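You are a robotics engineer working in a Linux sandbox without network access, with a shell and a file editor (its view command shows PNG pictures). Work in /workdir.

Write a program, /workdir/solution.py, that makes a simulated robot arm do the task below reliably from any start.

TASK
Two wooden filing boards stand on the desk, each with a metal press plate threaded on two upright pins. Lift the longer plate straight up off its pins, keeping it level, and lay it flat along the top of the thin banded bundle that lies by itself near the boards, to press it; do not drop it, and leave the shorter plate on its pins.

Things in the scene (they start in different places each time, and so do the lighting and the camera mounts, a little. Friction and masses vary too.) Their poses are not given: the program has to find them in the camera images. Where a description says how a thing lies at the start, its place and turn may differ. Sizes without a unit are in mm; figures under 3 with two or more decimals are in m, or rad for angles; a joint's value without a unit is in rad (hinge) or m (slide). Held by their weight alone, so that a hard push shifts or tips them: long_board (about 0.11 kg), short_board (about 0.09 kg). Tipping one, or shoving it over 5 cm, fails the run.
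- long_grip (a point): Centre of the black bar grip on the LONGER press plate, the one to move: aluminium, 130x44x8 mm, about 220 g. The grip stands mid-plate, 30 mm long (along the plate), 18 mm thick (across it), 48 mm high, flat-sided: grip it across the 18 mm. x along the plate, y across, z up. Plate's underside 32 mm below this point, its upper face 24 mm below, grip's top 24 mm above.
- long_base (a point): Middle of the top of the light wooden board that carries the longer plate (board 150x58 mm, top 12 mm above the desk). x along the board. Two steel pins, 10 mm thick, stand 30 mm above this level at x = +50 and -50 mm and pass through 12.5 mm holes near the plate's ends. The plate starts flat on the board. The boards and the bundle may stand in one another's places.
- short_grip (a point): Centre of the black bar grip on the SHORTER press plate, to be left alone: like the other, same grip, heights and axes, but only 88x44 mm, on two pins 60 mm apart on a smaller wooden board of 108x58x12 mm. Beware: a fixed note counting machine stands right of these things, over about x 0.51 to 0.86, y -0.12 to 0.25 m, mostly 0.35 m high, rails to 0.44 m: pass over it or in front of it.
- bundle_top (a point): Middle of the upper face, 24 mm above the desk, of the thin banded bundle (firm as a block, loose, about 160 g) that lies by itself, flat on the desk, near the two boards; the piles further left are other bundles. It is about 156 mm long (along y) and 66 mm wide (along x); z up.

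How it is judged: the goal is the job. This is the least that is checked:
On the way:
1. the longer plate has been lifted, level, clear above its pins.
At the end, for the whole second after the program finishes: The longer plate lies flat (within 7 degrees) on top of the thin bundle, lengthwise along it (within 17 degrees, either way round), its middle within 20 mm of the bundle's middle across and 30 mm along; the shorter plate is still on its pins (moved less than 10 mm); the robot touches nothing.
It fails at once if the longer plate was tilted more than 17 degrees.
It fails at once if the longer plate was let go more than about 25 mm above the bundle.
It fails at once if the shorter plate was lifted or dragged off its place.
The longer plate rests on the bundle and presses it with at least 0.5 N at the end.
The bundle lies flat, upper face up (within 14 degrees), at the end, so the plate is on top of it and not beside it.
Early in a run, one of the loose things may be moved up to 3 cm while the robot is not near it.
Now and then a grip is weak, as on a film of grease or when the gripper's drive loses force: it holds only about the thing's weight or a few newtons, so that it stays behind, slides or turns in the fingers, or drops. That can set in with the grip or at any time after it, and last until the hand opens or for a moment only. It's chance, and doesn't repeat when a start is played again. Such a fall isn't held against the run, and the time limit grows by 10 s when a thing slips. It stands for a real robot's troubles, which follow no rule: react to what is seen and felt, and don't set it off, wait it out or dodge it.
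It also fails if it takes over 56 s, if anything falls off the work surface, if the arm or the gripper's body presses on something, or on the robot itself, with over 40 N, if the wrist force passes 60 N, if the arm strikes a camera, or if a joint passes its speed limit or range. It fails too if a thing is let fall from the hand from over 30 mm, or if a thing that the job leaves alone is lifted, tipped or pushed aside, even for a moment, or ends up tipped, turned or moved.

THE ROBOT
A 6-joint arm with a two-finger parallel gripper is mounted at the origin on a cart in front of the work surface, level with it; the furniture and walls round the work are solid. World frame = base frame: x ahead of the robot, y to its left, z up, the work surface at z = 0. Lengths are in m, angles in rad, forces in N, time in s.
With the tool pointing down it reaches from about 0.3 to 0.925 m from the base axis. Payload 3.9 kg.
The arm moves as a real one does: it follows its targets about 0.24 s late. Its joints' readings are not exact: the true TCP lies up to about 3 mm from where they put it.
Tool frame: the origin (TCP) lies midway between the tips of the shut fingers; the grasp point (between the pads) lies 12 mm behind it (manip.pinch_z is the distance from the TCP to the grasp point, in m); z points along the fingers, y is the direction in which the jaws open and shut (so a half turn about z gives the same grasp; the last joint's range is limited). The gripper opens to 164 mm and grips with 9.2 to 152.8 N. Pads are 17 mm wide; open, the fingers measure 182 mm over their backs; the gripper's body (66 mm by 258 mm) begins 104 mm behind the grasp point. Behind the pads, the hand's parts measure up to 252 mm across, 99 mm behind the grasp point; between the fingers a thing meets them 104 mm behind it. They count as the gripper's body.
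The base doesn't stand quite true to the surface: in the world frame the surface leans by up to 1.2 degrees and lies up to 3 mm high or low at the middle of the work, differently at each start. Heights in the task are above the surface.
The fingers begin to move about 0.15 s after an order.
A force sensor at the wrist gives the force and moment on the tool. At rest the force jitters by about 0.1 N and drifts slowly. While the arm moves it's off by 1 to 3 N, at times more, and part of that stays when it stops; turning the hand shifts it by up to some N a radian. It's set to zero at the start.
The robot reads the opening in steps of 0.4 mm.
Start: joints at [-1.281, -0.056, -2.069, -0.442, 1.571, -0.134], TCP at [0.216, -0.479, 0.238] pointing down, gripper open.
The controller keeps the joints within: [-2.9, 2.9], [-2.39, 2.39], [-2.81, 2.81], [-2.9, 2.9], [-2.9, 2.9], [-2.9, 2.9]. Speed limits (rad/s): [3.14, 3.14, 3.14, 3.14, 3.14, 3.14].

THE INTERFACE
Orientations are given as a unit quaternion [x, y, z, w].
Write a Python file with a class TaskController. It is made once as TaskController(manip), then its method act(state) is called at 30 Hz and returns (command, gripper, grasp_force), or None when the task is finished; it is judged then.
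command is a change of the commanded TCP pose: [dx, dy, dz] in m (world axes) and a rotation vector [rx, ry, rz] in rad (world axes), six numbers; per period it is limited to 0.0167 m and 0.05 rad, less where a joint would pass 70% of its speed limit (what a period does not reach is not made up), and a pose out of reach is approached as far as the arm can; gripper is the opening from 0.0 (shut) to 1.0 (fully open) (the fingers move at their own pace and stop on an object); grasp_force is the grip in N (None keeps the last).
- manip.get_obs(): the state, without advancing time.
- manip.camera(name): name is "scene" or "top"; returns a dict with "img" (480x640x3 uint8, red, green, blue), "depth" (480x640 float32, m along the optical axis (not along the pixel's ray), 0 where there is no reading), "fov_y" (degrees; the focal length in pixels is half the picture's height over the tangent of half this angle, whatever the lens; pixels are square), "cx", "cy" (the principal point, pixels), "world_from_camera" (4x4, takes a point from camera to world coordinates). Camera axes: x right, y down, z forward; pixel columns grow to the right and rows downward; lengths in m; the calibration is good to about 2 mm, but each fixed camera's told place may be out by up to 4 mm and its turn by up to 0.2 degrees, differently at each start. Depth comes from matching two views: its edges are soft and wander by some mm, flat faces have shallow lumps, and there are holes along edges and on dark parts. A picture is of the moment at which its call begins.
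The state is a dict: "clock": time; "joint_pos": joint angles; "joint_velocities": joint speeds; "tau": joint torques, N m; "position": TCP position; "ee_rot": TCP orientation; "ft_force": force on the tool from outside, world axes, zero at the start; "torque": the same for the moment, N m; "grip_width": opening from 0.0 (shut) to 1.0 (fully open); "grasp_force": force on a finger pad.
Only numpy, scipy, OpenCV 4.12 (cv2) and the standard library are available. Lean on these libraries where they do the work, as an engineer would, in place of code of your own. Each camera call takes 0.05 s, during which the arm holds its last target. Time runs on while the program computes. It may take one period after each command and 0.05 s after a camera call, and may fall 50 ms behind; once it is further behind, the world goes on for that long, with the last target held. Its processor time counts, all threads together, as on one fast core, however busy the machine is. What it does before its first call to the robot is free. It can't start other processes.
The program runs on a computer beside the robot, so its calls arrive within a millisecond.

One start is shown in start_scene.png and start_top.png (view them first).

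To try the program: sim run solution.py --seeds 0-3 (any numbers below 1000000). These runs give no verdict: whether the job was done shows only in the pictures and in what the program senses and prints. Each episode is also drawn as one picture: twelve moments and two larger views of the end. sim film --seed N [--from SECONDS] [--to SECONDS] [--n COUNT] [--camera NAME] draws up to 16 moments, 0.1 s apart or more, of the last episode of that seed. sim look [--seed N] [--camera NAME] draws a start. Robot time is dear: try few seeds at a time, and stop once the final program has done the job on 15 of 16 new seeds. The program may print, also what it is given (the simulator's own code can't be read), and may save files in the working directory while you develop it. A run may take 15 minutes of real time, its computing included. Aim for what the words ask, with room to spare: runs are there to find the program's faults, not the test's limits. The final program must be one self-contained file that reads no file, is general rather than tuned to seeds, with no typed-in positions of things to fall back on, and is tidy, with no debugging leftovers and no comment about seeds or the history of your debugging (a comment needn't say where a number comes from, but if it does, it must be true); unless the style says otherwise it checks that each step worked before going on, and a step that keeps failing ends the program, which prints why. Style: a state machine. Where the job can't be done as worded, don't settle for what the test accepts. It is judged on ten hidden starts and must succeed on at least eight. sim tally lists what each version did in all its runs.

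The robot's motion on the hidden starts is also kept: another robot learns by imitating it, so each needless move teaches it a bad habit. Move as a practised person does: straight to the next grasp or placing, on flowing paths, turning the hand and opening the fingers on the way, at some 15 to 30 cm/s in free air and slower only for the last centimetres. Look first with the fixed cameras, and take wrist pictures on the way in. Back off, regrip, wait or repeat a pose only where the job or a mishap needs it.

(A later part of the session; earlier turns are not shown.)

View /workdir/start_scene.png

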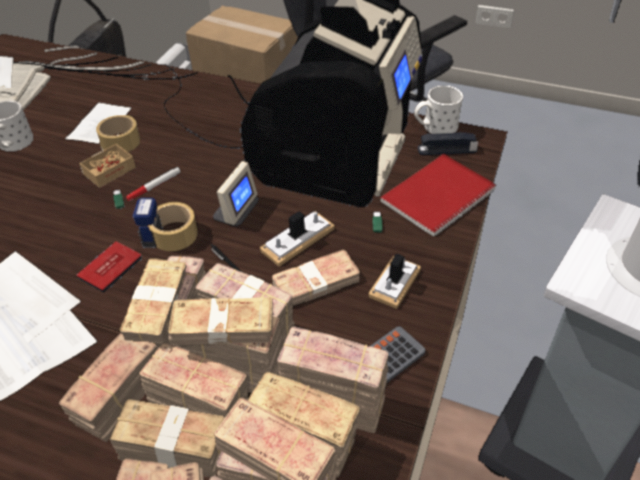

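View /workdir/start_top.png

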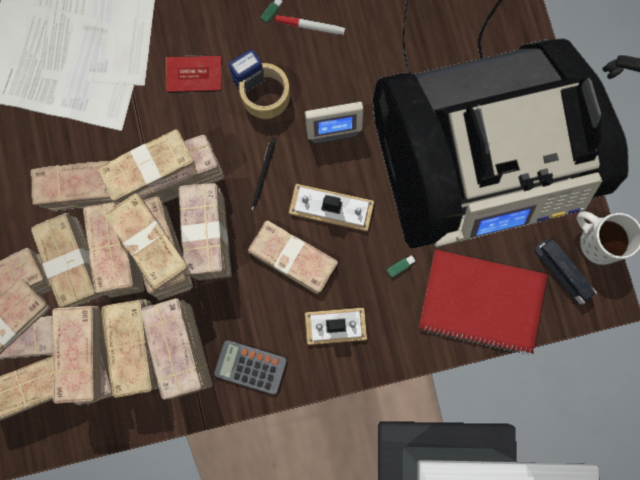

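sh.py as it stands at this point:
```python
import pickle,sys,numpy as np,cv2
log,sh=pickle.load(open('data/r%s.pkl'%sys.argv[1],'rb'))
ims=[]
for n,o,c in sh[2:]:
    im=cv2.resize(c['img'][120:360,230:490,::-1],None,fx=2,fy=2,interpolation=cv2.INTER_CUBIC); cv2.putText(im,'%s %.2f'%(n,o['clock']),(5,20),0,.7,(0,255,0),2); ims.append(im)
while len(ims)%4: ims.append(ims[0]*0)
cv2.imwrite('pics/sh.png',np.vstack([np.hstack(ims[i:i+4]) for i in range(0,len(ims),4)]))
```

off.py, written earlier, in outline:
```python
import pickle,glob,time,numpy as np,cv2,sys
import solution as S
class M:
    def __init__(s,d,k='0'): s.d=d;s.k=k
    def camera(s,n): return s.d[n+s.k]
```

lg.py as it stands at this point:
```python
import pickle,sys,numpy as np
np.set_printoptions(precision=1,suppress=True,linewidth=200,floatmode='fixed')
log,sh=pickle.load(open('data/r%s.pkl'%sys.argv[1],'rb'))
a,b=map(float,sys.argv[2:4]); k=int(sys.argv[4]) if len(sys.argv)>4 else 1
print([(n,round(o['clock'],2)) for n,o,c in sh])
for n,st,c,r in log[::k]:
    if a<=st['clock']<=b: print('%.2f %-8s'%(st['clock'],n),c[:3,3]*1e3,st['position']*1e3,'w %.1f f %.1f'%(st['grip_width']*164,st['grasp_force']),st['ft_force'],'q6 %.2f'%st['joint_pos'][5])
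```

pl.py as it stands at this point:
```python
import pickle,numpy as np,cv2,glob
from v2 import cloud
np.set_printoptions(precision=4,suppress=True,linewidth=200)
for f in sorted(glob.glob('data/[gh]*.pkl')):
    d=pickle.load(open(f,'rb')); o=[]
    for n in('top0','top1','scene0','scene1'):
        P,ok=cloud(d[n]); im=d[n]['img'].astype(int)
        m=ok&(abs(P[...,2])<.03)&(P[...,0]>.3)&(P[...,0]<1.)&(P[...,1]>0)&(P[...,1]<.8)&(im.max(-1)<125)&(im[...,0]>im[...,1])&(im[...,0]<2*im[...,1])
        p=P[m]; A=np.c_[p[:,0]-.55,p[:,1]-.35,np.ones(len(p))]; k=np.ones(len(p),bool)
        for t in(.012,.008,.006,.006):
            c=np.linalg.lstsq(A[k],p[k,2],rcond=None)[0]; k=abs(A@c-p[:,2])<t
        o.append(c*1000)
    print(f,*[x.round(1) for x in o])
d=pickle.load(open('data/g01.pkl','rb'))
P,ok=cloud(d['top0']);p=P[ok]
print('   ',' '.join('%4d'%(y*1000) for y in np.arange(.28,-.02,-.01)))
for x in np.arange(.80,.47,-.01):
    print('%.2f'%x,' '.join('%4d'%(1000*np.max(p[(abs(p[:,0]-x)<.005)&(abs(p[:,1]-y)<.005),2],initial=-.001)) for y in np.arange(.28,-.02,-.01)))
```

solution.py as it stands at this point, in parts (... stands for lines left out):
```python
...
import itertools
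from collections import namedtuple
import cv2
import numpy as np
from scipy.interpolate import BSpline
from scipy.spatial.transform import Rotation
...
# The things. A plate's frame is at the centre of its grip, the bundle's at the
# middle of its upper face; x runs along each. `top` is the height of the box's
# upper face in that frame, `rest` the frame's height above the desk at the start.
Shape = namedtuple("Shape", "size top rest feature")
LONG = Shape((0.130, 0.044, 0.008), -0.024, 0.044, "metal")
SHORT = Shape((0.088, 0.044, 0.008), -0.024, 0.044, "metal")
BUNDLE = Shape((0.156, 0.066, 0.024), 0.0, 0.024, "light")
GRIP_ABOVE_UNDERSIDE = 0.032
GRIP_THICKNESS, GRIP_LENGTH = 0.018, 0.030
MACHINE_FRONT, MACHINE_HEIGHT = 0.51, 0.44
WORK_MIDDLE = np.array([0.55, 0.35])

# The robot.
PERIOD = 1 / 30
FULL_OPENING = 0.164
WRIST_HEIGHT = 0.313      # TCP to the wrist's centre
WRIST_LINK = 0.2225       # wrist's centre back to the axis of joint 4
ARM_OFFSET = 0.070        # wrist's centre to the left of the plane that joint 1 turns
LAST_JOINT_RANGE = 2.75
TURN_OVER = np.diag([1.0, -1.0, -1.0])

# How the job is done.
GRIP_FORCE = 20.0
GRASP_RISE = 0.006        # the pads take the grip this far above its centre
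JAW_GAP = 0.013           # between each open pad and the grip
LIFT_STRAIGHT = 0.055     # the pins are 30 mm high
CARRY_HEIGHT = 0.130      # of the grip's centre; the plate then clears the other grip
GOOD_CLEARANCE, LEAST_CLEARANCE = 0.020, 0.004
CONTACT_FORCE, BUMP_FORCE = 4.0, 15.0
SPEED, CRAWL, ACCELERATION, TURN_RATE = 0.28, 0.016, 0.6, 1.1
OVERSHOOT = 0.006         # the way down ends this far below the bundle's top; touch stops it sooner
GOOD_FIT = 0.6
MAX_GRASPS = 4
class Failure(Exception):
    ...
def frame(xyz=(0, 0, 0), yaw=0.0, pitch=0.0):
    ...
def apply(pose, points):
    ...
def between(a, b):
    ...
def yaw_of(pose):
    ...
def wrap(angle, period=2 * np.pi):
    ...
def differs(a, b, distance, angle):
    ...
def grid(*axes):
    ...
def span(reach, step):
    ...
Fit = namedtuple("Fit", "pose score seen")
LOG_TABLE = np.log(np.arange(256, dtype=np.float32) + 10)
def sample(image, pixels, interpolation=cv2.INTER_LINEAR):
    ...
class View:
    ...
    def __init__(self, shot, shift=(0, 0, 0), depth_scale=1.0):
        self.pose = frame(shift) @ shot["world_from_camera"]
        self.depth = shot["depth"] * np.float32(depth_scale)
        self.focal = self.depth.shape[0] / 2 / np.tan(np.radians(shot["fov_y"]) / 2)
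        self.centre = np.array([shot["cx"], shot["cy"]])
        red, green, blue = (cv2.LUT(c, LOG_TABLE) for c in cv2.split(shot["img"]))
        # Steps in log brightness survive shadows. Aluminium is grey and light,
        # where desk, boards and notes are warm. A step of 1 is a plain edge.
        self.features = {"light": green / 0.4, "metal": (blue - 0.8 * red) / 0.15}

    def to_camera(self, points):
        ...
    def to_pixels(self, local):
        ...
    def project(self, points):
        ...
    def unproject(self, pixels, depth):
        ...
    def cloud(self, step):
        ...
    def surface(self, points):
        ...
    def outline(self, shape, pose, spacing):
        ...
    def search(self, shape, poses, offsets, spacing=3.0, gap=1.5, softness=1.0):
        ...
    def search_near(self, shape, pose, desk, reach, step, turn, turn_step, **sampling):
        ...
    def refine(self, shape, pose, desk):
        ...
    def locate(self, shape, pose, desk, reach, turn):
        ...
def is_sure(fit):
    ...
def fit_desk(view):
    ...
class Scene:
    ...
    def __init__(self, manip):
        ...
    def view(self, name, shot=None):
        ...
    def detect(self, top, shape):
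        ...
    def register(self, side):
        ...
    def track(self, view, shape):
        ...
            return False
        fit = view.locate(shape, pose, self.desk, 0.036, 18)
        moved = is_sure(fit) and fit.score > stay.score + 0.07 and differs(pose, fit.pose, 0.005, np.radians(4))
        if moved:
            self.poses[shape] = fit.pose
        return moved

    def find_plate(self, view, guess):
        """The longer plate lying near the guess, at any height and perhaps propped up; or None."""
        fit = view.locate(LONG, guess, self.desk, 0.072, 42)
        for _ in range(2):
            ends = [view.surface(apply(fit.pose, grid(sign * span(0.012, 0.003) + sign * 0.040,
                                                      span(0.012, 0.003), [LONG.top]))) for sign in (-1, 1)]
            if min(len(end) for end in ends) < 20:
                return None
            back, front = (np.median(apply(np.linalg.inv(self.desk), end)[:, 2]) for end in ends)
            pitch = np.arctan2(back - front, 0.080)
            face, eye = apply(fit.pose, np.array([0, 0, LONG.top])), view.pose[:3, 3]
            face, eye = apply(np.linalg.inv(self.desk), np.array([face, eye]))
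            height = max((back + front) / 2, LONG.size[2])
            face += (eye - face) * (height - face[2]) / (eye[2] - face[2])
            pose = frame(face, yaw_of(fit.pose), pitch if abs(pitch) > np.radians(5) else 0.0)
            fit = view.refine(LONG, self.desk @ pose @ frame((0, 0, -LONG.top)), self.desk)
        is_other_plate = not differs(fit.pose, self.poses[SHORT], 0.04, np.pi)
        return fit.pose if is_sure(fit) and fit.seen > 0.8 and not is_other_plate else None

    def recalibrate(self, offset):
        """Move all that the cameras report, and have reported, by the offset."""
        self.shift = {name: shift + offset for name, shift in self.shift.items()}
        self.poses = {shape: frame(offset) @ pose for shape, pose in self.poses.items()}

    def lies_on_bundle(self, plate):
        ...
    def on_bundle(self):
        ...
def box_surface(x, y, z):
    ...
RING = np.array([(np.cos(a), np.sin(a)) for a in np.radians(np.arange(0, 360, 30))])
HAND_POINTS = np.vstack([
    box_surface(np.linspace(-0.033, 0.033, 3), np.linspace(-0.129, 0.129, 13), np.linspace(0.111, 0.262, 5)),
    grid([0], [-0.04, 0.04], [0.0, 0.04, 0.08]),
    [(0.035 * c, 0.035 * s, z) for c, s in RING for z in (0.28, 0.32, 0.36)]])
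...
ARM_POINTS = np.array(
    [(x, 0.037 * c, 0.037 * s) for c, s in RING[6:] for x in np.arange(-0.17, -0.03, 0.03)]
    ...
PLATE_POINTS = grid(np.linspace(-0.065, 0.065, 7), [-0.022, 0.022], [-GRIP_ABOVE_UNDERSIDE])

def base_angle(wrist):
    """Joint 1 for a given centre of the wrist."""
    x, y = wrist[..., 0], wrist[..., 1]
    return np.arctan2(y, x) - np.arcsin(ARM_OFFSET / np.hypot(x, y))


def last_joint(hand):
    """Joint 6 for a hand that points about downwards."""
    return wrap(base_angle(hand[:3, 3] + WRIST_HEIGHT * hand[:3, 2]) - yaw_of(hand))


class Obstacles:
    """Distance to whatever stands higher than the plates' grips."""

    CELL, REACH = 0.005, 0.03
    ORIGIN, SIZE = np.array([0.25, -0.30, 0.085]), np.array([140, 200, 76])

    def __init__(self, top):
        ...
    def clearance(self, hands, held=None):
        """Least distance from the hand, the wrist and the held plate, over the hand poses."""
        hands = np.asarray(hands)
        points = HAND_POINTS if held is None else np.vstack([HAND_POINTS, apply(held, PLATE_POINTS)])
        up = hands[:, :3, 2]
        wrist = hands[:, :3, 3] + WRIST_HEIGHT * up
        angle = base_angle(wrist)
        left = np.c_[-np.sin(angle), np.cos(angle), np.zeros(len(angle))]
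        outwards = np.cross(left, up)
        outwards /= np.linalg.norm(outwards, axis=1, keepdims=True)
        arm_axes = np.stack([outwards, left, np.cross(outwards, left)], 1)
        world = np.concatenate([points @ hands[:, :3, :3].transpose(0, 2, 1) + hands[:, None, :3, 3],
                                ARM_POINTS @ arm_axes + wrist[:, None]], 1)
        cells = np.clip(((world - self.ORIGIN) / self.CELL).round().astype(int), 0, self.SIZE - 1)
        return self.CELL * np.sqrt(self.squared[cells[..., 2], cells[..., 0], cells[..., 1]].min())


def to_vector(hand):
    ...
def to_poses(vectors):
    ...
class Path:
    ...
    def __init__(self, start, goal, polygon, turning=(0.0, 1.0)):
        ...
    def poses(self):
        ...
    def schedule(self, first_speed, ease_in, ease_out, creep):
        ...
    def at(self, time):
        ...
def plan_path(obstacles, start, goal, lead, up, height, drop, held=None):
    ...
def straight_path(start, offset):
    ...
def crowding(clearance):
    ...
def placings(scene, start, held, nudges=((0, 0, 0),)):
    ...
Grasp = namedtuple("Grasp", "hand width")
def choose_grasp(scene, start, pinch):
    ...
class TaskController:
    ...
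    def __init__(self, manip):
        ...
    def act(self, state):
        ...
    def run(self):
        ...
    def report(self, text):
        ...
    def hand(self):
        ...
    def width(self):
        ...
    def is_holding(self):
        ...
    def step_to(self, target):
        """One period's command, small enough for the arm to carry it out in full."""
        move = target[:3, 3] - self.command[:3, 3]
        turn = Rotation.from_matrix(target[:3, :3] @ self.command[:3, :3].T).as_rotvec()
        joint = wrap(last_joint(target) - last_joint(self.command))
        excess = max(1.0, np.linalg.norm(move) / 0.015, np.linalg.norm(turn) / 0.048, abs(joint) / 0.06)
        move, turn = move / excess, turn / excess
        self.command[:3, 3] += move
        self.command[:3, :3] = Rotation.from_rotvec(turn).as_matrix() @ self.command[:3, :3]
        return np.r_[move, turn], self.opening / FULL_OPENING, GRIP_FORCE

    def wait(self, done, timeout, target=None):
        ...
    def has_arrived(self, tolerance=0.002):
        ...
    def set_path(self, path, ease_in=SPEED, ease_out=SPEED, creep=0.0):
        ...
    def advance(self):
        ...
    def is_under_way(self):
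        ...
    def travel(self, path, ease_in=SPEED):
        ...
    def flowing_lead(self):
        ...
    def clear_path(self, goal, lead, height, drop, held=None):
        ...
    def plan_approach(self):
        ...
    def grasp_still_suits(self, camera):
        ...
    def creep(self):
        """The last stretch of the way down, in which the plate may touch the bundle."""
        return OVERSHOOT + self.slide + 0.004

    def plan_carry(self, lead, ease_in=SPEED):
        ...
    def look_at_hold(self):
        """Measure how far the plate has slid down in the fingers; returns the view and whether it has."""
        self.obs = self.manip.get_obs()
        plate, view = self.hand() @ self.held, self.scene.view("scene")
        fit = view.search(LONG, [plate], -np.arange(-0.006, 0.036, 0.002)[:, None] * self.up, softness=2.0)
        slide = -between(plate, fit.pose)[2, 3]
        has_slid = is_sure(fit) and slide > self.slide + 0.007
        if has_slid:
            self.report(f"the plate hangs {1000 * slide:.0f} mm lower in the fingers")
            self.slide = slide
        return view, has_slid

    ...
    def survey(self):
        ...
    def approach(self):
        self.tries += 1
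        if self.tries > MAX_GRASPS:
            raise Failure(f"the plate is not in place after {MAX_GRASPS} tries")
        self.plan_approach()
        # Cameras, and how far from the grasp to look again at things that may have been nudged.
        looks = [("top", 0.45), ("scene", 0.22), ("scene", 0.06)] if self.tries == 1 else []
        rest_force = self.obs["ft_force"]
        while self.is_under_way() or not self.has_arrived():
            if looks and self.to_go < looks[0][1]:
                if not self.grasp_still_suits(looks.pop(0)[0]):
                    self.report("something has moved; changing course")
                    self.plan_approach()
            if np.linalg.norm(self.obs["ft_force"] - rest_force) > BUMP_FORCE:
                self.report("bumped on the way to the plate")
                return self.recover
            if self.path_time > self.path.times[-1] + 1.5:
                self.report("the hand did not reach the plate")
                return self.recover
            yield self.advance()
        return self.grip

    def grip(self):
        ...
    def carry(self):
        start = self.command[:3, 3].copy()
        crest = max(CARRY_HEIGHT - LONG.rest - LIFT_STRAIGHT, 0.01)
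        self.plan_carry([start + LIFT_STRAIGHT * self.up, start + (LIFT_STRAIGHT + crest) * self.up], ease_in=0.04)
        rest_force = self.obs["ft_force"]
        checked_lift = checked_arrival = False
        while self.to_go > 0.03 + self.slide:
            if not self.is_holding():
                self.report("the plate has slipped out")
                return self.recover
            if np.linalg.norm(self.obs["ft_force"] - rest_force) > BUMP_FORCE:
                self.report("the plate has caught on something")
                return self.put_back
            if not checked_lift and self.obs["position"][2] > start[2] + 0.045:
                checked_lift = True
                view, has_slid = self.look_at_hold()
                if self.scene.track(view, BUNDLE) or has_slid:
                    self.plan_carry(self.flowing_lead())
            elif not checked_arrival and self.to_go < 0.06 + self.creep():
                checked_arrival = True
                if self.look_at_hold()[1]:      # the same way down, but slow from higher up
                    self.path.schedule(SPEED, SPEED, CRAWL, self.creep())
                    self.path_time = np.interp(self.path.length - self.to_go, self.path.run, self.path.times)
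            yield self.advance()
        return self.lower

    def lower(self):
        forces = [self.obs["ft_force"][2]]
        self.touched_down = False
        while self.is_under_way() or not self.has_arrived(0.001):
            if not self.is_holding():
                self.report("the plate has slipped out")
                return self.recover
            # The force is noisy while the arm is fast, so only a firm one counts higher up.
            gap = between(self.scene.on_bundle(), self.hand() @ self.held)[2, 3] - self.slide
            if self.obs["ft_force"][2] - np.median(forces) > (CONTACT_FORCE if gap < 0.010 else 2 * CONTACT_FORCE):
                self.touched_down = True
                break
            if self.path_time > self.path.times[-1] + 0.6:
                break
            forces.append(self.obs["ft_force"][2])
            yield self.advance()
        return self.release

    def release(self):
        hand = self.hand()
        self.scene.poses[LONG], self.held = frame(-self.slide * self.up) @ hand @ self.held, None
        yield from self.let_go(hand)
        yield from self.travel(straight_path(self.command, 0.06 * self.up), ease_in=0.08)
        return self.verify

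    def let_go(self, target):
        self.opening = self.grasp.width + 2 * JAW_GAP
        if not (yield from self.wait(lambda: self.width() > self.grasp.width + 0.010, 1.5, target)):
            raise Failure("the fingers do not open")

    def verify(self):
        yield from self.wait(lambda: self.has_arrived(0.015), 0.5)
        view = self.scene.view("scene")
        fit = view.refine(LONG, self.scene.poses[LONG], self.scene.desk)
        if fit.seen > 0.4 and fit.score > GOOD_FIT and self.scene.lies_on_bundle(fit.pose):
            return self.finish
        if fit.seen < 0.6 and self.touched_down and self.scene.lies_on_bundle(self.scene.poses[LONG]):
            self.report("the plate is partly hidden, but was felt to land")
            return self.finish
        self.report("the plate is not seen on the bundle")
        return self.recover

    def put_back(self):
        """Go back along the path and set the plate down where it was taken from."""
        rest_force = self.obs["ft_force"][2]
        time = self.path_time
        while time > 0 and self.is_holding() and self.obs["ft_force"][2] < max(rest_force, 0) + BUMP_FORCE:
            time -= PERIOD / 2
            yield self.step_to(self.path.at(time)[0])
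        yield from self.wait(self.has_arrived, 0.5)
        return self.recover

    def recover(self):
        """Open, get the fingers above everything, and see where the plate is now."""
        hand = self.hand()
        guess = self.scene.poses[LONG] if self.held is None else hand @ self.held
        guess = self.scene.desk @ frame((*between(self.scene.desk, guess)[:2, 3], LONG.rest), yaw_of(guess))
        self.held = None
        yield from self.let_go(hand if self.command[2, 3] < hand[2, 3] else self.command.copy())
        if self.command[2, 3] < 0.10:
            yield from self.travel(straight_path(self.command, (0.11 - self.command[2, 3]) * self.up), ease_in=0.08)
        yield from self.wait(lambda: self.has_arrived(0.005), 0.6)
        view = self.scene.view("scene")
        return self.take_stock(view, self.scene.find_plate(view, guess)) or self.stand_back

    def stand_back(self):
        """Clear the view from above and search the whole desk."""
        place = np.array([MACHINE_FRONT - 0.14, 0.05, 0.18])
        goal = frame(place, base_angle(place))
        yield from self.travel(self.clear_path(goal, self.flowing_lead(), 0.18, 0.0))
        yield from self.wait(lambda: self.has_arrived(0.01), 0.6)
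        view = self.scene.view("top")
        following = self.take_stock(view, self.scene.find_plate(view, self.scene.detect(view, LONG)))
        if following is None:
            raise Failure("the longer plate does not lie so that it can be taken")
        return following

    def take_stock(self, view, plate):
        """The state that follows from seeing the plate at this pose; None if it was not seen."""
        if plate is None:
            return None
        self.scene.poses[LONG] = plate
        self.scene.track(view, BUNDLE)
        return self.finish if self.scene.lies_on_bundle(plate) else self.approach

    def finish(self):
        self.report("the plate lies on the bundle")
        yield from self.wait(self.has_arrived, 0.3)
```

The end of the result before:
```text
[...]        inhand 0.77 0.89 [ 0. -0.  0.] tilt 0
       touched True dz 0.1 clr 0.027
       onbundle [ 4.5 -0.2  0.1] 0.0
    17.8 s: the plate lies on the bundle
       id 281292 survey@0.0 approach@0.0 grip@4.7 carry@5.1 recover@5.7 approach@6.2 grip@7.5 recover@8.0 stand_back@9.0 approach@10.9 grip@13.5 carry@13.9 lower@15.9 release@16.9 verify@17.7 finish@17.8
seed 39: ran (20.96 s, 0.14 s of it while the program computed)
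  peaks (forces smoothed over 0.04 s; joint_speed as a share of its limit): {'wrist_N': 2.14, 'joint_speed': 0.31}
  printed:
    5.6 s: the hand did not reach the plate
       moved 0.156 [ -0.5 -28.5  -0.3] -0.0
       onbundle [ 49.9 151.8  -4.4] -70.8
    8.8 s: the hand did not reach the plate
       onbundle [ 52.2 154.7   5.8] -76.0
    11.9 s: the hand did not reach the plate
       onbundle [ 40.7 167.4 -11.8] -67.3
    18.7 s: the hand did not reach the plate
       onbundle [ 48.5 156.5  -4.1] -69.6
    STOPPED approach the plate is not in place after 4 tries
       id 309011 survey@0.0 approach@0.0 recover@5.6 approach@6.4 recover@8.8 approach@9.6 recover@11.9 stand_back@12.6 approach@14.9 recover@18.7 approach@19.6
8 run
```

```bash
cd /workdir; python3 sh.py 281292;  python3 lg.py 281292 5 6.3 2; python3 lg.py 281292 7.2 8.4 3; python3 - <<'E'
import pickle,numpy as np, solution as S
np.set_printoptions(precision=3,suppress=True,linewidth=200)
log,sh=pickle.load(open('data/r309011.pkl','rb'))
for n,st,c,r in log[:170:5]:
    h=S.frame(st['position']); h[:3,:3]=S.Rotation.from_quat(st['ee_rot']).as_matrix()@S.TURN_OVER
    print('%.2f'%st['clock'],S.to_vector(c),S.to_vector(h),st['joint_pos'])
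E
```

View /workdir/pics/sh.png

```text
[('top', 0.0), ('scene', 0.05), ('top', 2.41), ('scene', 3.23), ('scene', 3.84), ('scene', 5.12), ('scene', 6.17), ('scene', 9.03), ('top', 10.91), ('scene', 13.93), ('scene', 14.61), ('scene', 15.66), ('scene', 17.77), ('scene', 18.02)]
5.03 grip     [502.8 389.4  38.5] [503.0 389.0  39.2] w 39.8 f 0.0 [-0.8  0.3 -0.1] q6 0.14
5.09 grip     [502.8 389.4  38.5] [502.8 389.3  39.2] w 30.2 f 0.5 [-1.4  2.7 -0.3] q6 0.14
5.21 carry    [502.7 389.4  43.1] [502.9 389.2  39.2] w 29.8 f 20.0 [-1.5 -0.2  1.8] q6 0.14
5.28 carry    [502.6 389.3  47.6] [502.9 389.2  39.2] w 29.8 f 20.0 [-1.6 -0.3  2.0] q6 0.14
5.34 carry    [502.5 389.3  53.4] [502.6 389.1  39.5] w 29.8 f 12.5 [-0.5  0.6 -2.0] q6 0.14
5.41 carry    [502.4 389.3  61.0] [502.2 388.9  41.4] w 29.8 f 12.0 [-1.0  0.6 -1.7] q6 0.14
5.47 carry    [502.2 389.2  70.9] [501.9 388.6  44.8] w 29.8 f 12.0 [-0.4  0.6 -1.1] q6 0.14
5.54 carry    [501.9 389.1  83.5] [501.5 388.4  49.6] w 29.8 f 12.0 [-0.3  0.9 -2.4] q6 0.14
5.61 carry    [501.8 389.0  97.3] [501.6 388.5  56.5] w 29.8 f 12.0 [-1.2  1.2 -1.4] q6 0.14
5.67 carry    [503.9 387.4 108.4] [501.7 388.5  65.1] w 29.4 f 11.7 [-1.3  1.0 -1.9] q6 0.14
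5.74 recover  [503.9 387.4 108.4] [502.0 388.4  75.6] w 11.5 f 0.0 [-0.2 -0.7  0.3] q6 0.14
5.81 recover  [503.9 387.4 108.4] [502.5 388.4  86.7] w 2.8 f 0.0 [-0.3 -0.1  1.5] q6 0.15
5.88 recover  [503.9 387.4 108.4] [503.1 388.4  95.7] w 1.6 f 0.0 [-1.0 -0.3  1.8] q6 0.15
5.94 recover  [503.9 387.4 108.4] [503.3 388.2 101.4] w 8.0 f 0.0 [-0.8  0.3  0.3] q6 0.15
6.01 recover  [503.9 387.4 108.4] [503.3 387.8 104.5] w 17.1 f 0.0 [-1.0 -0.4  1.0] q6 0.16
6.08 recover  [503.9 387.4 108.4] [503.4 387.5 106.2] w 27.1 f 0.0 [-0.4  0.1 -0.6] q6 0.16
6.14 recover  [503.9 387.4 108.4] [503.4 387.3 107.2] w 36.6 f 0.0 [-0.6  0.2 -0.4] q6 0.16
6.26 approach [500.3 391.2 110.0] [503.7 387.0 108.0] w 52.5 f 0.0 [-0.4  0.2 -0.6] q6 0.16
[('top', 0.0), ('scene', 0.05), ('top', 2.41), ('scene', 3.23), ('scene', 3.84), ('scene', 5.12), ('scene', 6.17), ('scene', 9.03), ('top', 10.91), ('scene', 13.93), ('scene', 14.61), ('scene', 15.66), ('scene', 17.77), ('scene', 18.02)]
7.22 approach [492.7 400.8  58.8] [493.5 400.4  68.2] w 56.1 f 0.0 [ 0.1 -0.0 -0.2] q6 0.43
7.33 approach [492.7 400.8  58.8] [493.3 400.3  63.5] w 56.1 f 0.0 [-0.8  0.1 -0.5] q6 0.43
7.42 approach [492.7 400.8  58.8] [493.2 400.4  61.3] w 56.1 f 0.0 [-0.8 -0.1 -0.3] q6 0.43
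7.53 grip     [492.7 400.8  58.8] [493.1 400.4  60.3] w 56.1 f 0.0 [-0.5  0.3 -0.1] q6 0.43
7.62 grip     [492.7 400.8  58.8] [493.0 400.4  59.8] w 56.1 f 0.0 [-0.4  0.3 -0.2] q6 0.43
7.72 grip     [492.7 400.8  58.8] [492.9 400.4  59.6] w 48.9 f 0.0 [-0.3  0.1 -0.1] q6 0.43
7.83 grip     [492.7 400.8  58.8] [493.1 400.2  59.6] w 35.0 f 3.0 [-0.9 -3.4  3.9] q6 0.43
7.92 grip     [492.7 400.8  58.8] [495.8 398.7  62.0] w 20.3 f 13.4 [ -1.5 -10.2  26.3] q6 0.43
8.03 recover  [496.1 398.7  62.4] [496.1 398.7  62.4] w 18.3 f 19.4 [ 0.3 -6.5 19.4] q6 0.43
8.12 recover  [496.1 398.7  62.4] [496.1 398.7  62.4] w 18.7 f 7.0 [-4.2 -2.3 13.1] q6 0.43
8.22 recover  [496.1 398.7  62.4] [495.3 399.3  61.8] w 29.8 f 0.0 [-1.3  0.6 -0.3] q6 0.43
8.32 recover  [496.1 398.7  63.6] [495.4 398.6  61.7] w 44.2 f 0.0 [-1.1  0.2 -0.6] q6 0.43
0.00 [ 0.216 -0.477  0.238 -1.147  0.001  0.   ] [ 0.216 -0.478  0.238 -1.147  0.001  0.   ] [-1.281 -0.056 -2.07  -0.441  1.571 -0.134]
0.41 [ 0.221 -0.453  0.235 -1.139  0.001  0.   ] [ 0.216 -0.477  0.238 -1.147  0.     0.   ] [-1.28  -0.06  -2.072 -0.442  1.571 -0.133]
0.57 [ 0.228 -0.416  0.23  -1.097 -0.002 -0.   ] [ 0.219 -0.463  0.237 -1.142 -0.    -0.   ] [-1.267 -0.086 -2.102 -0.445  1.571 -0.125]
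0.74 [ 0.236 -0.371  0.224 -1.004 -0.009 -0.001] [ 0.224 -0.435  0.233 -1.117 -0.002 -0.   ] [-1.238 -0.141 -2.161 -0.451  1.571 -0.121]
0.91 [ 0.245 -0.326  0.218 -0.869 -0.018 -0.001] [ 0.232 -0.395  0.228 -1.049 -0.007 -0.001] [-1.193 -0.22  -2.24  -0.455  1.571 -0.144]
1.07 [ 0.254 -0.28   0.212 -0.7   -0.03  -0.002] [ 0.241 -0.351  0.223 -0.938 -0.015 -0.002] [-1.135 -0.31  -2.321 -0.456  1.572 -0.197]
1.24 [ 0.262 -0.238  0.206 -0.517 -0.042 -0.003] [ 0.25  -0.306  0.217 -0.79  -0.026 -0.003] [-1.068 -0.404 -2.397 -0.448  1.575 -0.278]
1.41 [ 0.269 -0.199  0.201 -0.334 -0.055 -0.004] [ 0.258 -0.262  0.211 -0.618 -0.038 -0.003] [-0.993 -0.495 -2.463 -0.433  1.581 -0.375]
1.57 [ 0.276 -0.162  0.196 -0.151 -0.067 -0.005] [ 0.266 -0.222  0.206 -0.438 -0.05  -0.004] [-0.916 -0.576 -2.515 -0.414  1.59  -0.478]
1.74 [ 0.283 -0.127  0.192  0.032 -0.08  -0.006] [ 0.273 -0.184  0.201 -0.255 -0.062 -0.006] [-0.835 -0.647 -2.556 -0.394  1.6   -0.579]
1.91 [ 0.289 -0.093  0.187  0.215 -0.092 -0.007] [ 0.28  -0.148  0.196 -0.072 -0.075 -0.007] [-0.751 -0.704 -2.589 -0.377  1.612 -0.677]
2.12 [ 0.298 -0.048  0.181  0.453 -0.109 -0.009] [ 0.288 -0.107  0.19   0.142 -0.089 -0.008] [-0.646 -0.752 -2.619 -0.365  1.628 -0.785]
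2.29 [ 0.305 -0.012  0.177  0.636 -0.121 -0.01 ] [ 0.295 -0.071  0.185  0.332 -0.101 -0.008] [-0.546 -0.772 -2.639 -0.367  1.643 -0.875]
2.46 [ 0.312  0.025  0.172  0.819 -0.134 -0.01 ] [ 0.302 -0.034  0.18   0.527 -0.115 -0.01 ] [-0.437 -0.771 -2.656 -0.388  1.659 -0.96 ]
2.62 [ 0.319  0.064  0.167  1.002 -0.146 -0.011] [ 0.309  0.003  0.175  0.714 -0.128 -0.011] [-0.327 -0.744 -2.668 -0.429  1.675 -1.036]
2.79 [ 0.328  0.108  0.161  1.185 -0.159 -0.012] [ 0.317  0.041  0.171  0.898 -0.14  -0.013] [-0.212 -0.688 -2.676 -0.491  1.691 -1.104]
3.01 [ 0.338  0.164  0.15   1.379 -0.172 -0.014] [ 0.326  0.094  0.162  1.129 -0.156 -0.012] [-0.057 -0.573 -2.676 -0.602  1.71  -1.18 ]
3.17 [ 0.347  0.21   0.136  1.5   -0.18  -0.014] [ 0.334  0.135  0.156  1.281 -0.165 -0.013] [ 0.055 -0.46  -2.667 -0.705  1.722 -1.22 ]
3.34 [ 0.355  0.249  0.114  1.567 -0.185 -0.015] [ 0.344  0.182  0.144  1.423 -0.176 -0.014] [ 0.174 -0.309 -2.648 -0.837  1.733 -1.242]
3.51 [ 0.359  0.267  0.086  1.585 -0.186 -0.015] [ 0.352  0.224  0.127  1.52  -0.182 -0.015] [ 0.273 -0.148 -2.63  -0.984  1.739 -1.24 ]
3.73 [ 0.359  0.267  0.053  1.586 -0.186 -0.015] [ 0.359  0.257  0.097  1.573 -0.187 -0.017] [ 0.342  0.039 -2.63  -1.177  1.741 -1.222]
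3.89 [ 0.359  0.268  0.041  1.586 -0.186 -0.015] [ 0.36   0.265  0.071  1.583 -0.187 -0.016] [ 0.358  0.171 -2.65  -1.33   1.741 -1.217]
4.06 [ 0.359  0.268  0.036  1.586 -0.186 -0.015] [ 0.36   0.266  0.053  1.585 -0.187 -0.016] [ 0.362  0.26  -2.665 -1.434  1.741 -1.215]
4.22 [ 0.359  0.268  0.036  1.586 -0.186 -0.015] [ 0.36   0.267  0.044  1.586 -0.187 -0.016] [ 0.363  0.307 -2.673 -1.488  1.741 -1.215]
4.39 [ 0.359  0.268  0.036  1.586 -0.186 -0.015] [ 0.36   0.267  0.04   1.586 -0.187 -0.016] [ 0.363  0.323 -2.675 -1.507  1.741 -1.215]
4.56 [ 0.359  0.268  0.036  1.586 -0.186 -0.015] [ 0.36   0.267  0.04   1.586 -0.187 -0.015] [ 0.363  0.328 -2.675 -1.511  1.742 -1.215]
4.72 [ 0.359  0.268  0.036  1.586 -0.186 -0.015] [ 0.36   0.267  0.039  1.586 -0.187 -0.015] [ 0.363  0.329 -2.675 -1.513  1.742 -1.215]
4.89 [ 0.359  0.268  0.036  1.586 -0.186 -0.015] [ 0.359  0.267  0.039  1.586 -0.187 -0.015] [ 0.363  0.329 -2.676 -1.513  1.742 -1.215]
5.06 [ 0.359  0.268  0.036  1.586 -0.186 -0.015] [ 0.36   0.267  0.039  1.586 -0.187 -0.015] [ 0.363  0.33  -2.675 -1.513  1.742 -1.215]
5.22 [ 0.359  0.268  0.036  1.586 -0.186 -0.015] [ 0.359  0.267  0.039  1.586 -0.187 -0.015] [ 0.363  0.33  -2.676 -1.513  1.742 -1.215]
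5.39 [ 0.359  0.268  0.036  1.586 -0.186 -0.015] [ 0.359  0.267  0.039  1.586 -0.187 -0.015] [ 0.363  0.33  -2.676 -1.513  1.742 -1.215]
5.56 [ 0.359  0.268  0.038  1.586 -0.186 -0.015] [ 0.359  0.267  0.039  1.586 -0.187 -0.015] [ 0.363  0.33  -2.676 -1.513  1.742 -1.215]
5.72 [ 0.359  0.267  0.052  1.586 -0.186 -0.015] [ 0.359  0.267  0.039  1.586 -0.187 -0.014] [ 0.363  0.327 -2.675 -1.51   1.742 -1.215]
5.89 [ 0.359  0.267  0.081  1.586 -0.186 -0.015] [ 0.358  0.267  0.047  1.585 -0.186 -0.012] [ 0.363  0.284 -2.67  -1.459  1.742 -1.215]
```

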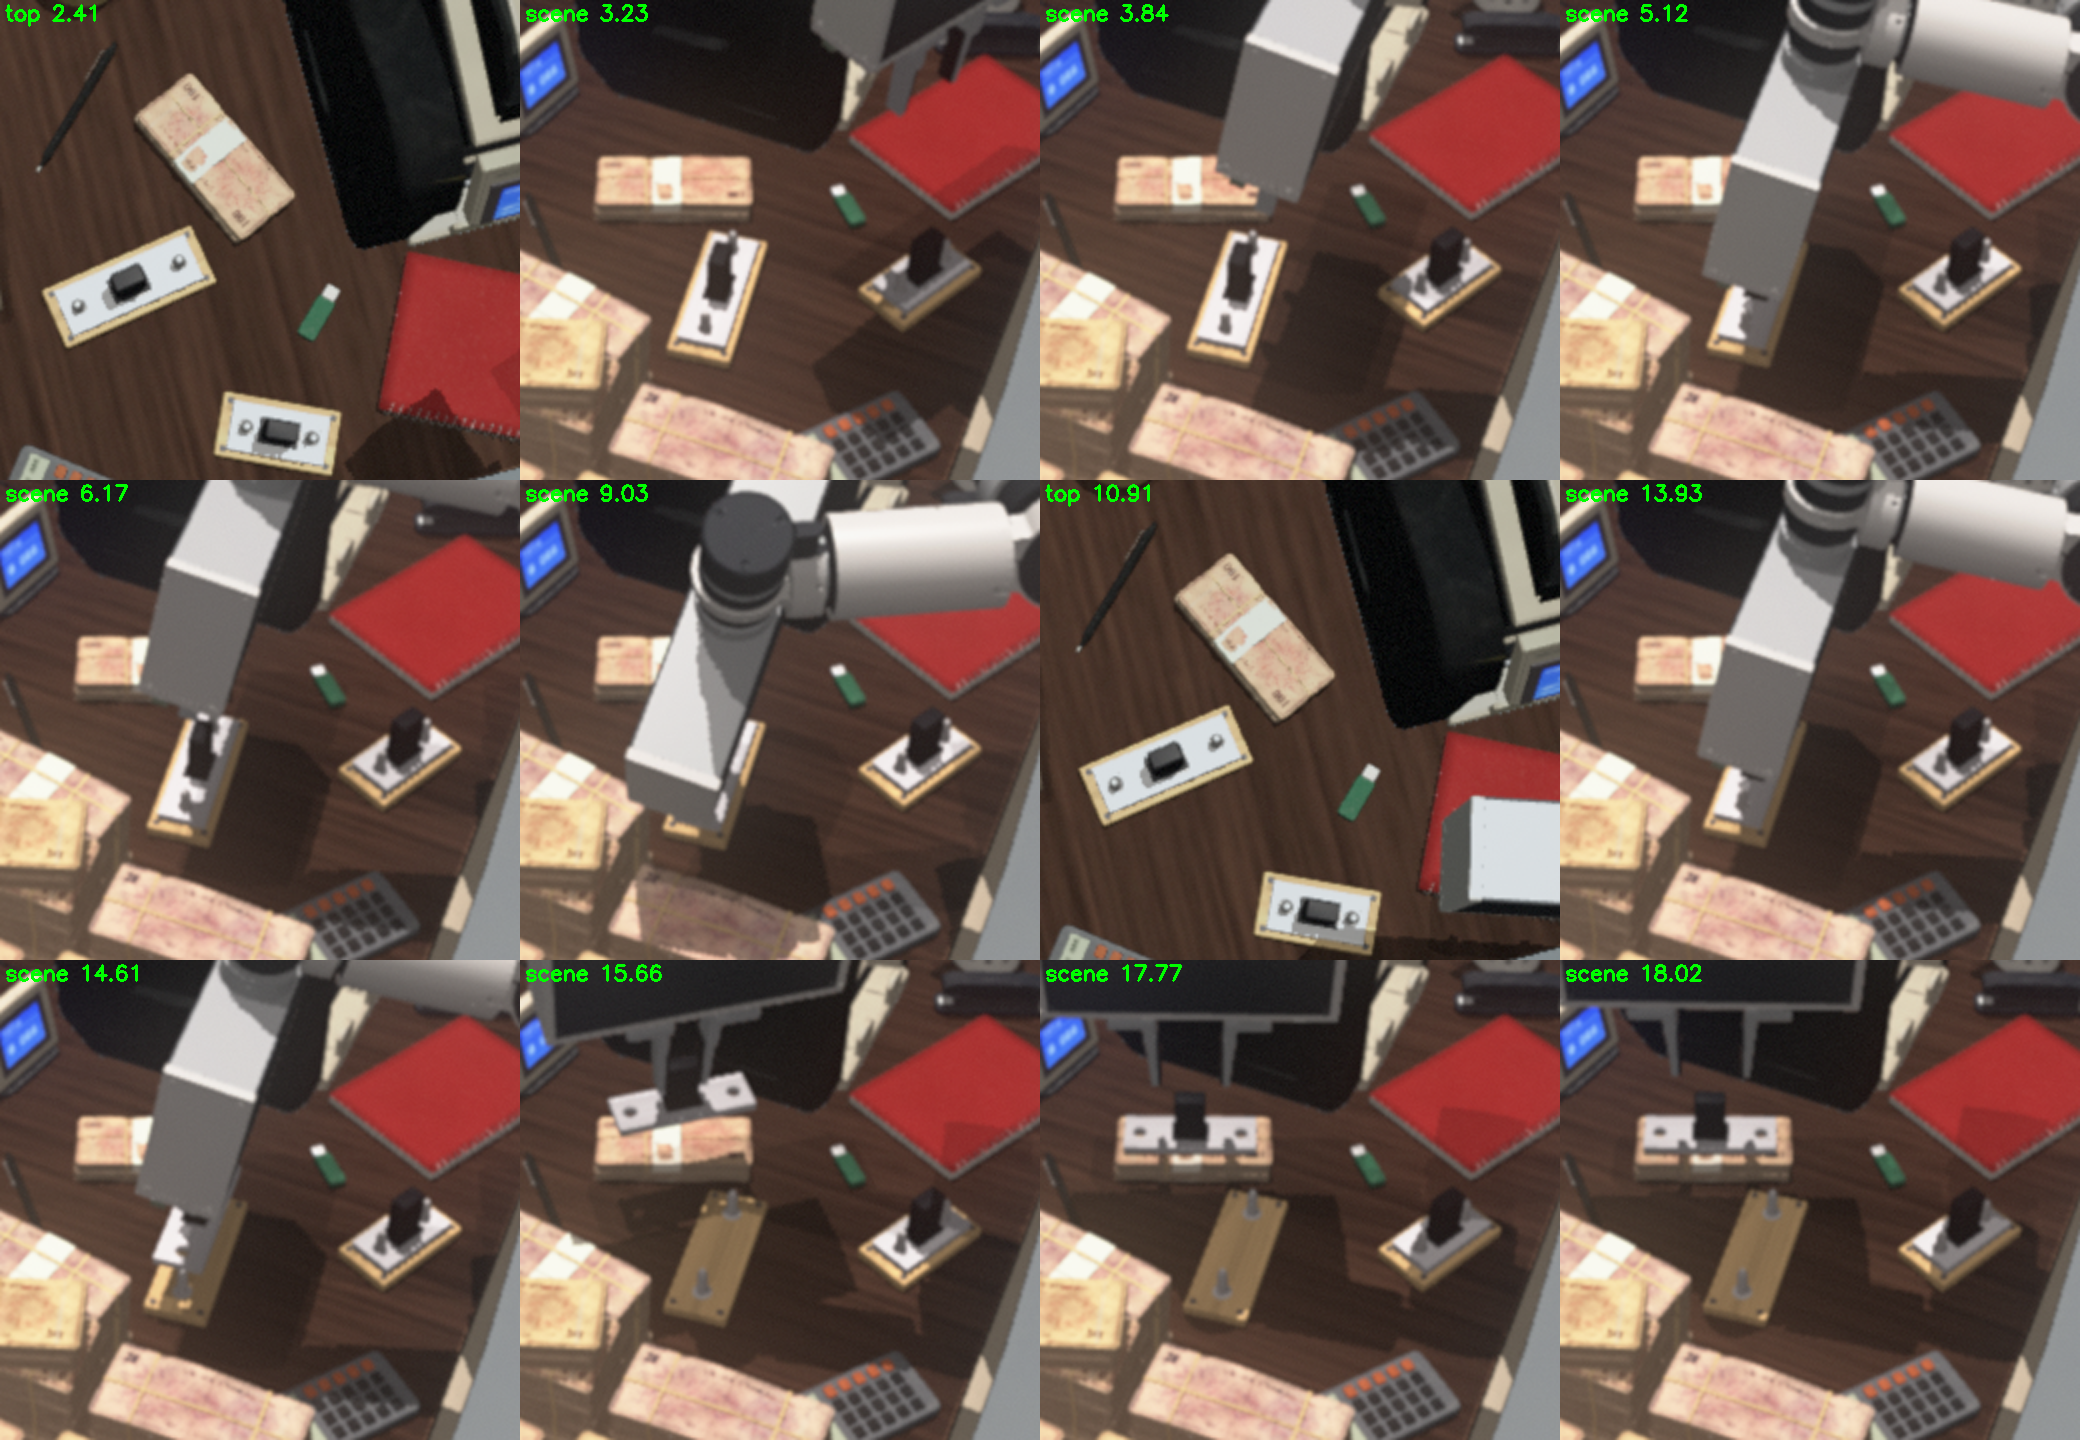

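```bash
cd /workdir; cat > ed.py <<'E'
s=open('solution.py').read()
def rep(a,b):
    global s
    assert s.count(a)==1,(s.count(a),a)
    s=s.replace(a,b)
def block(start,end,new):
    global s
    assert s.count(start)==1,start
    i=s.index(start); j=s.index(end,i) if end else len(s); s=s[:i]+new+s[j:]
def save(): open('solution.py','w').write(s)
E
python3 - <<'E'
exec(open('ed.py').read())
rep('''GRIP_ABOVE_UNDERSIDE = 0.032
GRIP_THICKNESS, GRIP_LENGTH = 0.018, 0.030
''','''GRIP_LENGTH, GRIP_THICKNESS = 0.030, 0.018
GRIP = Shape((GRIP_LENGTH, GRIP_THICKNESS, 0.048), 0.024, 0.044, "dark")
GRIP_ABOVE_UNDERSIDE = 0.032
''')
rep('''LAST_JOINT_RANGE = 2.75
''','''SHOULDER_HEIGHT, UPPER_ARM, FOREARM = 0.2815, 0.4228, 0.3558
ELBOW_RANGE, LAST_JOINT_RANGE = 2.65, 2.75      # a little inside the controller's limits
JOINT_STEP = 0.06         # per period, a little under what the controller lets through
''')
rep('''"light": green / 0.4, "metal"''','''"light": green / 0.4, "dark": -green / 0.4, "metal"''')
block("    def find_plate(self","    def recalibrate",'''    def find_fallen_plate(self, top):
        """The longer plate wherever it has come to rest, perhaps propped up, seen from above."""
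        pose = self.detect(top, LONG)
        ends = top.surface(apply(pose, grid([-0.058, -0.038, -0.033, 0.033, 0.038, 0.058],
                                            span(0.012, 0.003), [LONG.top])))
        face, eye = apply(pose, np.array([0, 0, LONG.top])), top.pose[:3, 3]
        rise = max(np.mean(ends[:, 2]) - face[2], -0.012) if len(ends) else 0.0
        pose = frame((eye - face) * rise / (eye[2] - face[2])) @ pose
        # The tall grip shows a tilt far better than the depth does.
        pivot, tilted = frame((0, 0, LONG.top)), []
        for tilt in Rotation.from_euler("xy", grid(span(30, 3), span(24, 3)), degrees=True).as_matrix():
            turn = np.eye(4)
            turn[:3, :3] = tilt
            tilted.append(pose @ pivot @ turn @ np.linalg.inv(pivot))
        fit = top.search(GRIP, tilted, np.zeros((1, 3)), spacing=1.5, gap=1.0, softness=3.0)
        if not is_sure(fit) or not differs(pose, self.poses[SHORT], 0.04, np.pi):
            raise Failure("the longer plate does not lie so that it can be taken")
        return pose if between(pose, fit.pose)[2, 2] > np.cos(np.radians(6.5)) else fit.pose

''')
block("def last_joint(hand):","class Obstacles",'''def arm_posture(hands):
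    """For hand poses: the joint angles, the wrist's centre, and the axes of the wrist link."""
    up = hands[:, :3, 2]
    wrist = hands[:, :3, 3] + WRIST_HEIGHT * up
    base = base_angle(wrist)
    ahead = np.c_[np.cos(base), np.sin(base), np.zeros(len(base))]
    left = np.c_[-np.sin(base), np.cos(base), np.zeros(len(base))]
    outwards = np.cross(left, up)
    outwards /= np.linalg.norm(outwards, axis=1, keepdims=True)
    drum = wrist - WRIST_LINK * outwards
    reach, rise = (drum * ahead).sum(1), drum[:, 2] - SHOULDER_HEIGHT
    bend = np.arccos(np.clip((reach ** 2 + rise ** 2 - UPPER_ARM ** 2 - FOREARM ** 2)
                             / (2 * UPPER_ARM * FOREARM), -1, 1))
    shoulder = np.arctan2(reach, rise) - np.arctan2(FOREARM * np.sin(bend), UPPER_ARM + FOREARM * np.cos(bend))
    joints = np.c_[base, shoulder, -bend,
                   np.arccos(outwards[:, 2]) - shoulder - bend,
                   np.arccos((up * left).sum(1)),
                   np.arctan2((hands[:, :3, 1] * outwards).sum(1), (hands[:, :3, 0] * outwards).sum(1))]
    return joints, wrist, np.stack([outwards, left, np.cross(outwards, left)], 1)


def last_joint(hand):
    return arm_posture(hand[None])[0][0, 5]


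''')
block("        up = hands[:, :3, 2]\n        wrist = hands[:, :3, 3] + WRIST_HEIGHT * up\n        angle","        world = np.conc",'''        joints, wrist, arm_axes = arm_posture(hands)
''')
rep('''        return self.CELL * np.sqrt(self.squared[cells[..., 2], cells[..., 0], cells[..., 1]].min())''','''        distance = self.CELL * np.sqrt(self.squared[cells[..., 2], cells[..., 0], cells[..., 1]].min())
        return min(distance, GOOD_CLEARANCE + 0.2 * (ELBOW_RANGE + joints[:, 2].min()))''')
rep('''the held plate, over the hand poses."""''','''the held plate, over the hand poses.

        An elbow folded close to its limit counts as a lack of room too.
        """''')
rep('''        joint = wrap(last_joint(target) - last_joint(self.command))
        excess = max(1.0, np.linalg.norm(move) / 0.015, np.linalg.norm(turn) / 0.048, abs(joint) / 0.06)''','''        joint = np.abs(wrap(np.diff(arm_posture(np.array([self.command, target]))[0], axis=0))).max()
        excess = max(1.0, np.linalg.norm(move) / 0.016, np.linalg.norm(turn) / 0.048, joint / JOINT_STEP)''')
rep("slide > self.slide + 0.007","slide > self.slide + 0.009")
rep("return OVERSHOOT + self.slide + 0.004","return OVERSHOOT + self.slide + 0.005")
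rep('''            if self.path_time > self.path.times[-1] + 1.5:
                self.report("the hand did not reach the plate")
''','''            if self.path_time > self.path.times[-1] + 0.6:
                if self.has_arrived(0.006):
                    break
                self.report("the hand did not reach the plate")
''')
rep('''                self.report("the plate has caught on something")
                return self.put_back
''','''                yield from self.wait(lambda: False, 0.3, self.hand())
                raise Failure("the hand or the plate has run into something")
''')
block("    def release(self):","    def let_go",'''    def release(self):
        hand = self.hand()
        gap = between(self.scene.on_bundle(), hand @ self.held)
        self.scene.poses[LONG] = self.scene.on_bundle() @ frame((*gap[:2, 3], 0), yaw_of(gap))
        yield from self.let_go(hand)
        yield from self.travel(straight_path(self.command, 0.06 * self.up), ease_in=0.08)
        return self.verify

''')
rep("if fit.seen < 0.6 and self.touched_down and self.scene.lies_on_bundle(self.scene.poses[LONG]):","if fit.seen <= 0.4 and self.touched_down:")
rep('''        self.report("the plate is not seen on the bundle")
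        return self.recover''','''        self.report("the plate is not seen on the bundle")
        return self.stand_back''')
block("    def put_back(self):","    def finish",'''    def recover(self):
        """Open, get the fingers above the grips, and look where the plate is likely to be."""
        hand = self.hand()
        yield from self.let_go(hand if self.command[2, 3] < hand[2, 3] else self.command.copy())
        if self.command[2, 3] < 0.095:
            yield from self.travel(straight_path(self.command, (0.11 - self.command[2, 3]) * self.up), ease_in=0.08)
        yield from self.wait(lambda: self.has_arrived(0.01), 0.6)
        view, scene = self.scene.view("scene"), self.scene
        fit = view.locate(LONG, scene.poses[LONG], scene.desk, 0.024, 12)
        if is_sure(fit) and fit.score > 0.8 and not differs(fit.pose, scene.poses[LONG], 0.007, np.radians(5)):
            return self.approach
        scene.track(view, BUNDLE)
        fit = view.locate(LONG, scene.on_bundle(), scene.desk, 0.024, 12)
        if is_sure(fit) and fit.score > 0.75 and scene.lies_on_bundle(fit.pose):
            return self.finish
        return self.stand_back

    def stand_back(self):
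        """Clear the view from above and search the whole work area."""
        place = np.array([MACHINE_FRONT - 0.14, 0.03, 0.16])
        goal = frame(place, base_angle(place))
        yield from self.travel(self.clear_path(goal, self.flowing_lead(), place[2], 0.0))
        yield from self.wait(lambda: self.has_arrived(0.03), 0.6)
        view = self.scene.view("top")
        self.scene.poses[LONG] = self.scene.find_fallen_plate(view)
        self.scene.track(view, BUNDLE)
        return self.finish if self.scene.lies_on_bundle(self.scene.poses[LONG]) else self.approach

''')
save()
E
cat >> harness.py <<'E'
_act=TaskController.act
def act(s,st):
    r=_act(s,st)
    if r is None:
        pk={}
        for n,o,c,_ in s.log: pk[n]=max(pk.get(n,0),np.linalg.norm(o['ft_force']))
        print('   peak',{k:round(float(v)) for k,v in pk.items() if v>5},'q3 %.2f'%min(o['joint_pos'][2] for n,o,c,_ in s.log),'end err',((st['position']-s.command[:3,3])*1e3).round(1))
    return r
TaskController.act=act
_ff=Scene.find_fallen_plate
def ff(self,v):
    p=_ff(self,v); g=between(self.desk,p); print('   fallen',p[:2,3],'z %.1f'%(1e3*g[2,3]),Rotation.from_matrix(g[:3,:3]).as_euler('ZYX',degrees=True).round(0)); return p
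Scene.find_fallen_plate=ff
E
python3 - <<'E'
import pickle,glob,time,numpy as np, solution as S
from off import M
np.set_printoptions(precision=3,suppress=True,linewidth=200)
for f in ('309011','315592','281292'):
    log,sh=pickle.load(open('data/r%s.pkl'%f,'rb'))
    H=[]
    for n,st,c,r in log:
        h=S.frame(st['position']); h[:3,:3]=S.Rotation.from_quat(st['ee_rot']).as_matrix()@S.TURN_OVER; H.append(h)
    J=S.arm_posture(np.array(H))[0]; print(np.abs(J-np.array([l[1]['joint_pos'] for l in log])).max(0))
    C=S.arm_posture(np.array([l[2] for l in log]))[0]; print('  max step',np.abs(np.diff(C,axis=0)).max(0))
_s=S.View.search
def se(self,shape,poses,o,**k):
    f=_s(self,shape,poses,o,**k)
    if shape is S.GRIP: print('   grip %.2f'%f.score,S.Rotation.from_matrix(S.between(poses[len(poses)//2],f.pose)[:3,:3]).as_euler('xyz',degrees=True).round(0),end='')
    return f
S.View.search=se
for f in sorted(glob.glob('data/[gh]*.pkl')):
    d=pickle.load(open(f,'rb')); sc=S.Scene(M(d)); t=time.time(); p=sc.find_fallen_plate(sc.view('top',d['top1'])); print(S.between(sc.poses[S.LONG],p)[:3,3]*1e3,'%.2f'%(time.time()-t))
E
```

```text
[0.004 0.006 0.006 0.004 0.001 0.004]
  max step [0.038 0.07  0.035 0.087 0.033 0.042]
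[0.006 0.005 0.008 0.004 0.001 0.006]
  max step [0.037 0.036 0.05  0.055 0.01  0.03 ]
[0.006 0.002 0.004 0.004 0.    0.007]
  max step [0.036 0.039 0.019 0.046 0.05  0.043]
   grip 0.96 [-3.  0. -0.][ 0.092 -0.119 -0.062] 0.09
   grip 0.98 [-3. -3.  0.][ 0.125 -0.106 -1.479] 0.07
   grip 0.96 [ 0.  3. -0.][-0.124 -0.016 -0.5  ] 0.08
   grip 0.95 [-0.  0. -0.][-0.029  0.016 -2.181] 0.07
   grip 0.97 [-6. -3.  0.][-0.814  2.321 -0.962] 0.07
   grip 0.96 [-6.  0. -0.][-0.091 -0.081 -0.664] 0.07
   grip 0.88 [-12.  -3.   0.][-1.093  4.624 -1.813] 0.06
   grip 0.98 [-3.  0. -0.][-0.122 -0.239  0.946] 0.09
   grip 0.94 [-3.  0.  0.][-0.32  -0.06  -1.293] 0.07
   grip 0.96 [-3. -3. -0.][ 0.454 -0.163 -2.658] 0.07
   grip 0.94 [-3.  3. -0.][ 0.337 -0.211  0.421] 0.07
   grip 0.96 [-3.  0.  0.][-0.088 -0.079  0.573] 0.07
   grip 0.92 [-3. -3.  0.][ 0.06 -0.17 -0.41] 0.07
   grip 0.96 [-3.  0.  0.][-0.185 -0.412 -0.881] 0.07
   grip 0.98 [0. 3. 0.][-0.065 -0.033  3.627] 0.07
   grip 0.99 [-3.  0.  0.][-0.01   0.261 -1.088] 0.07
```

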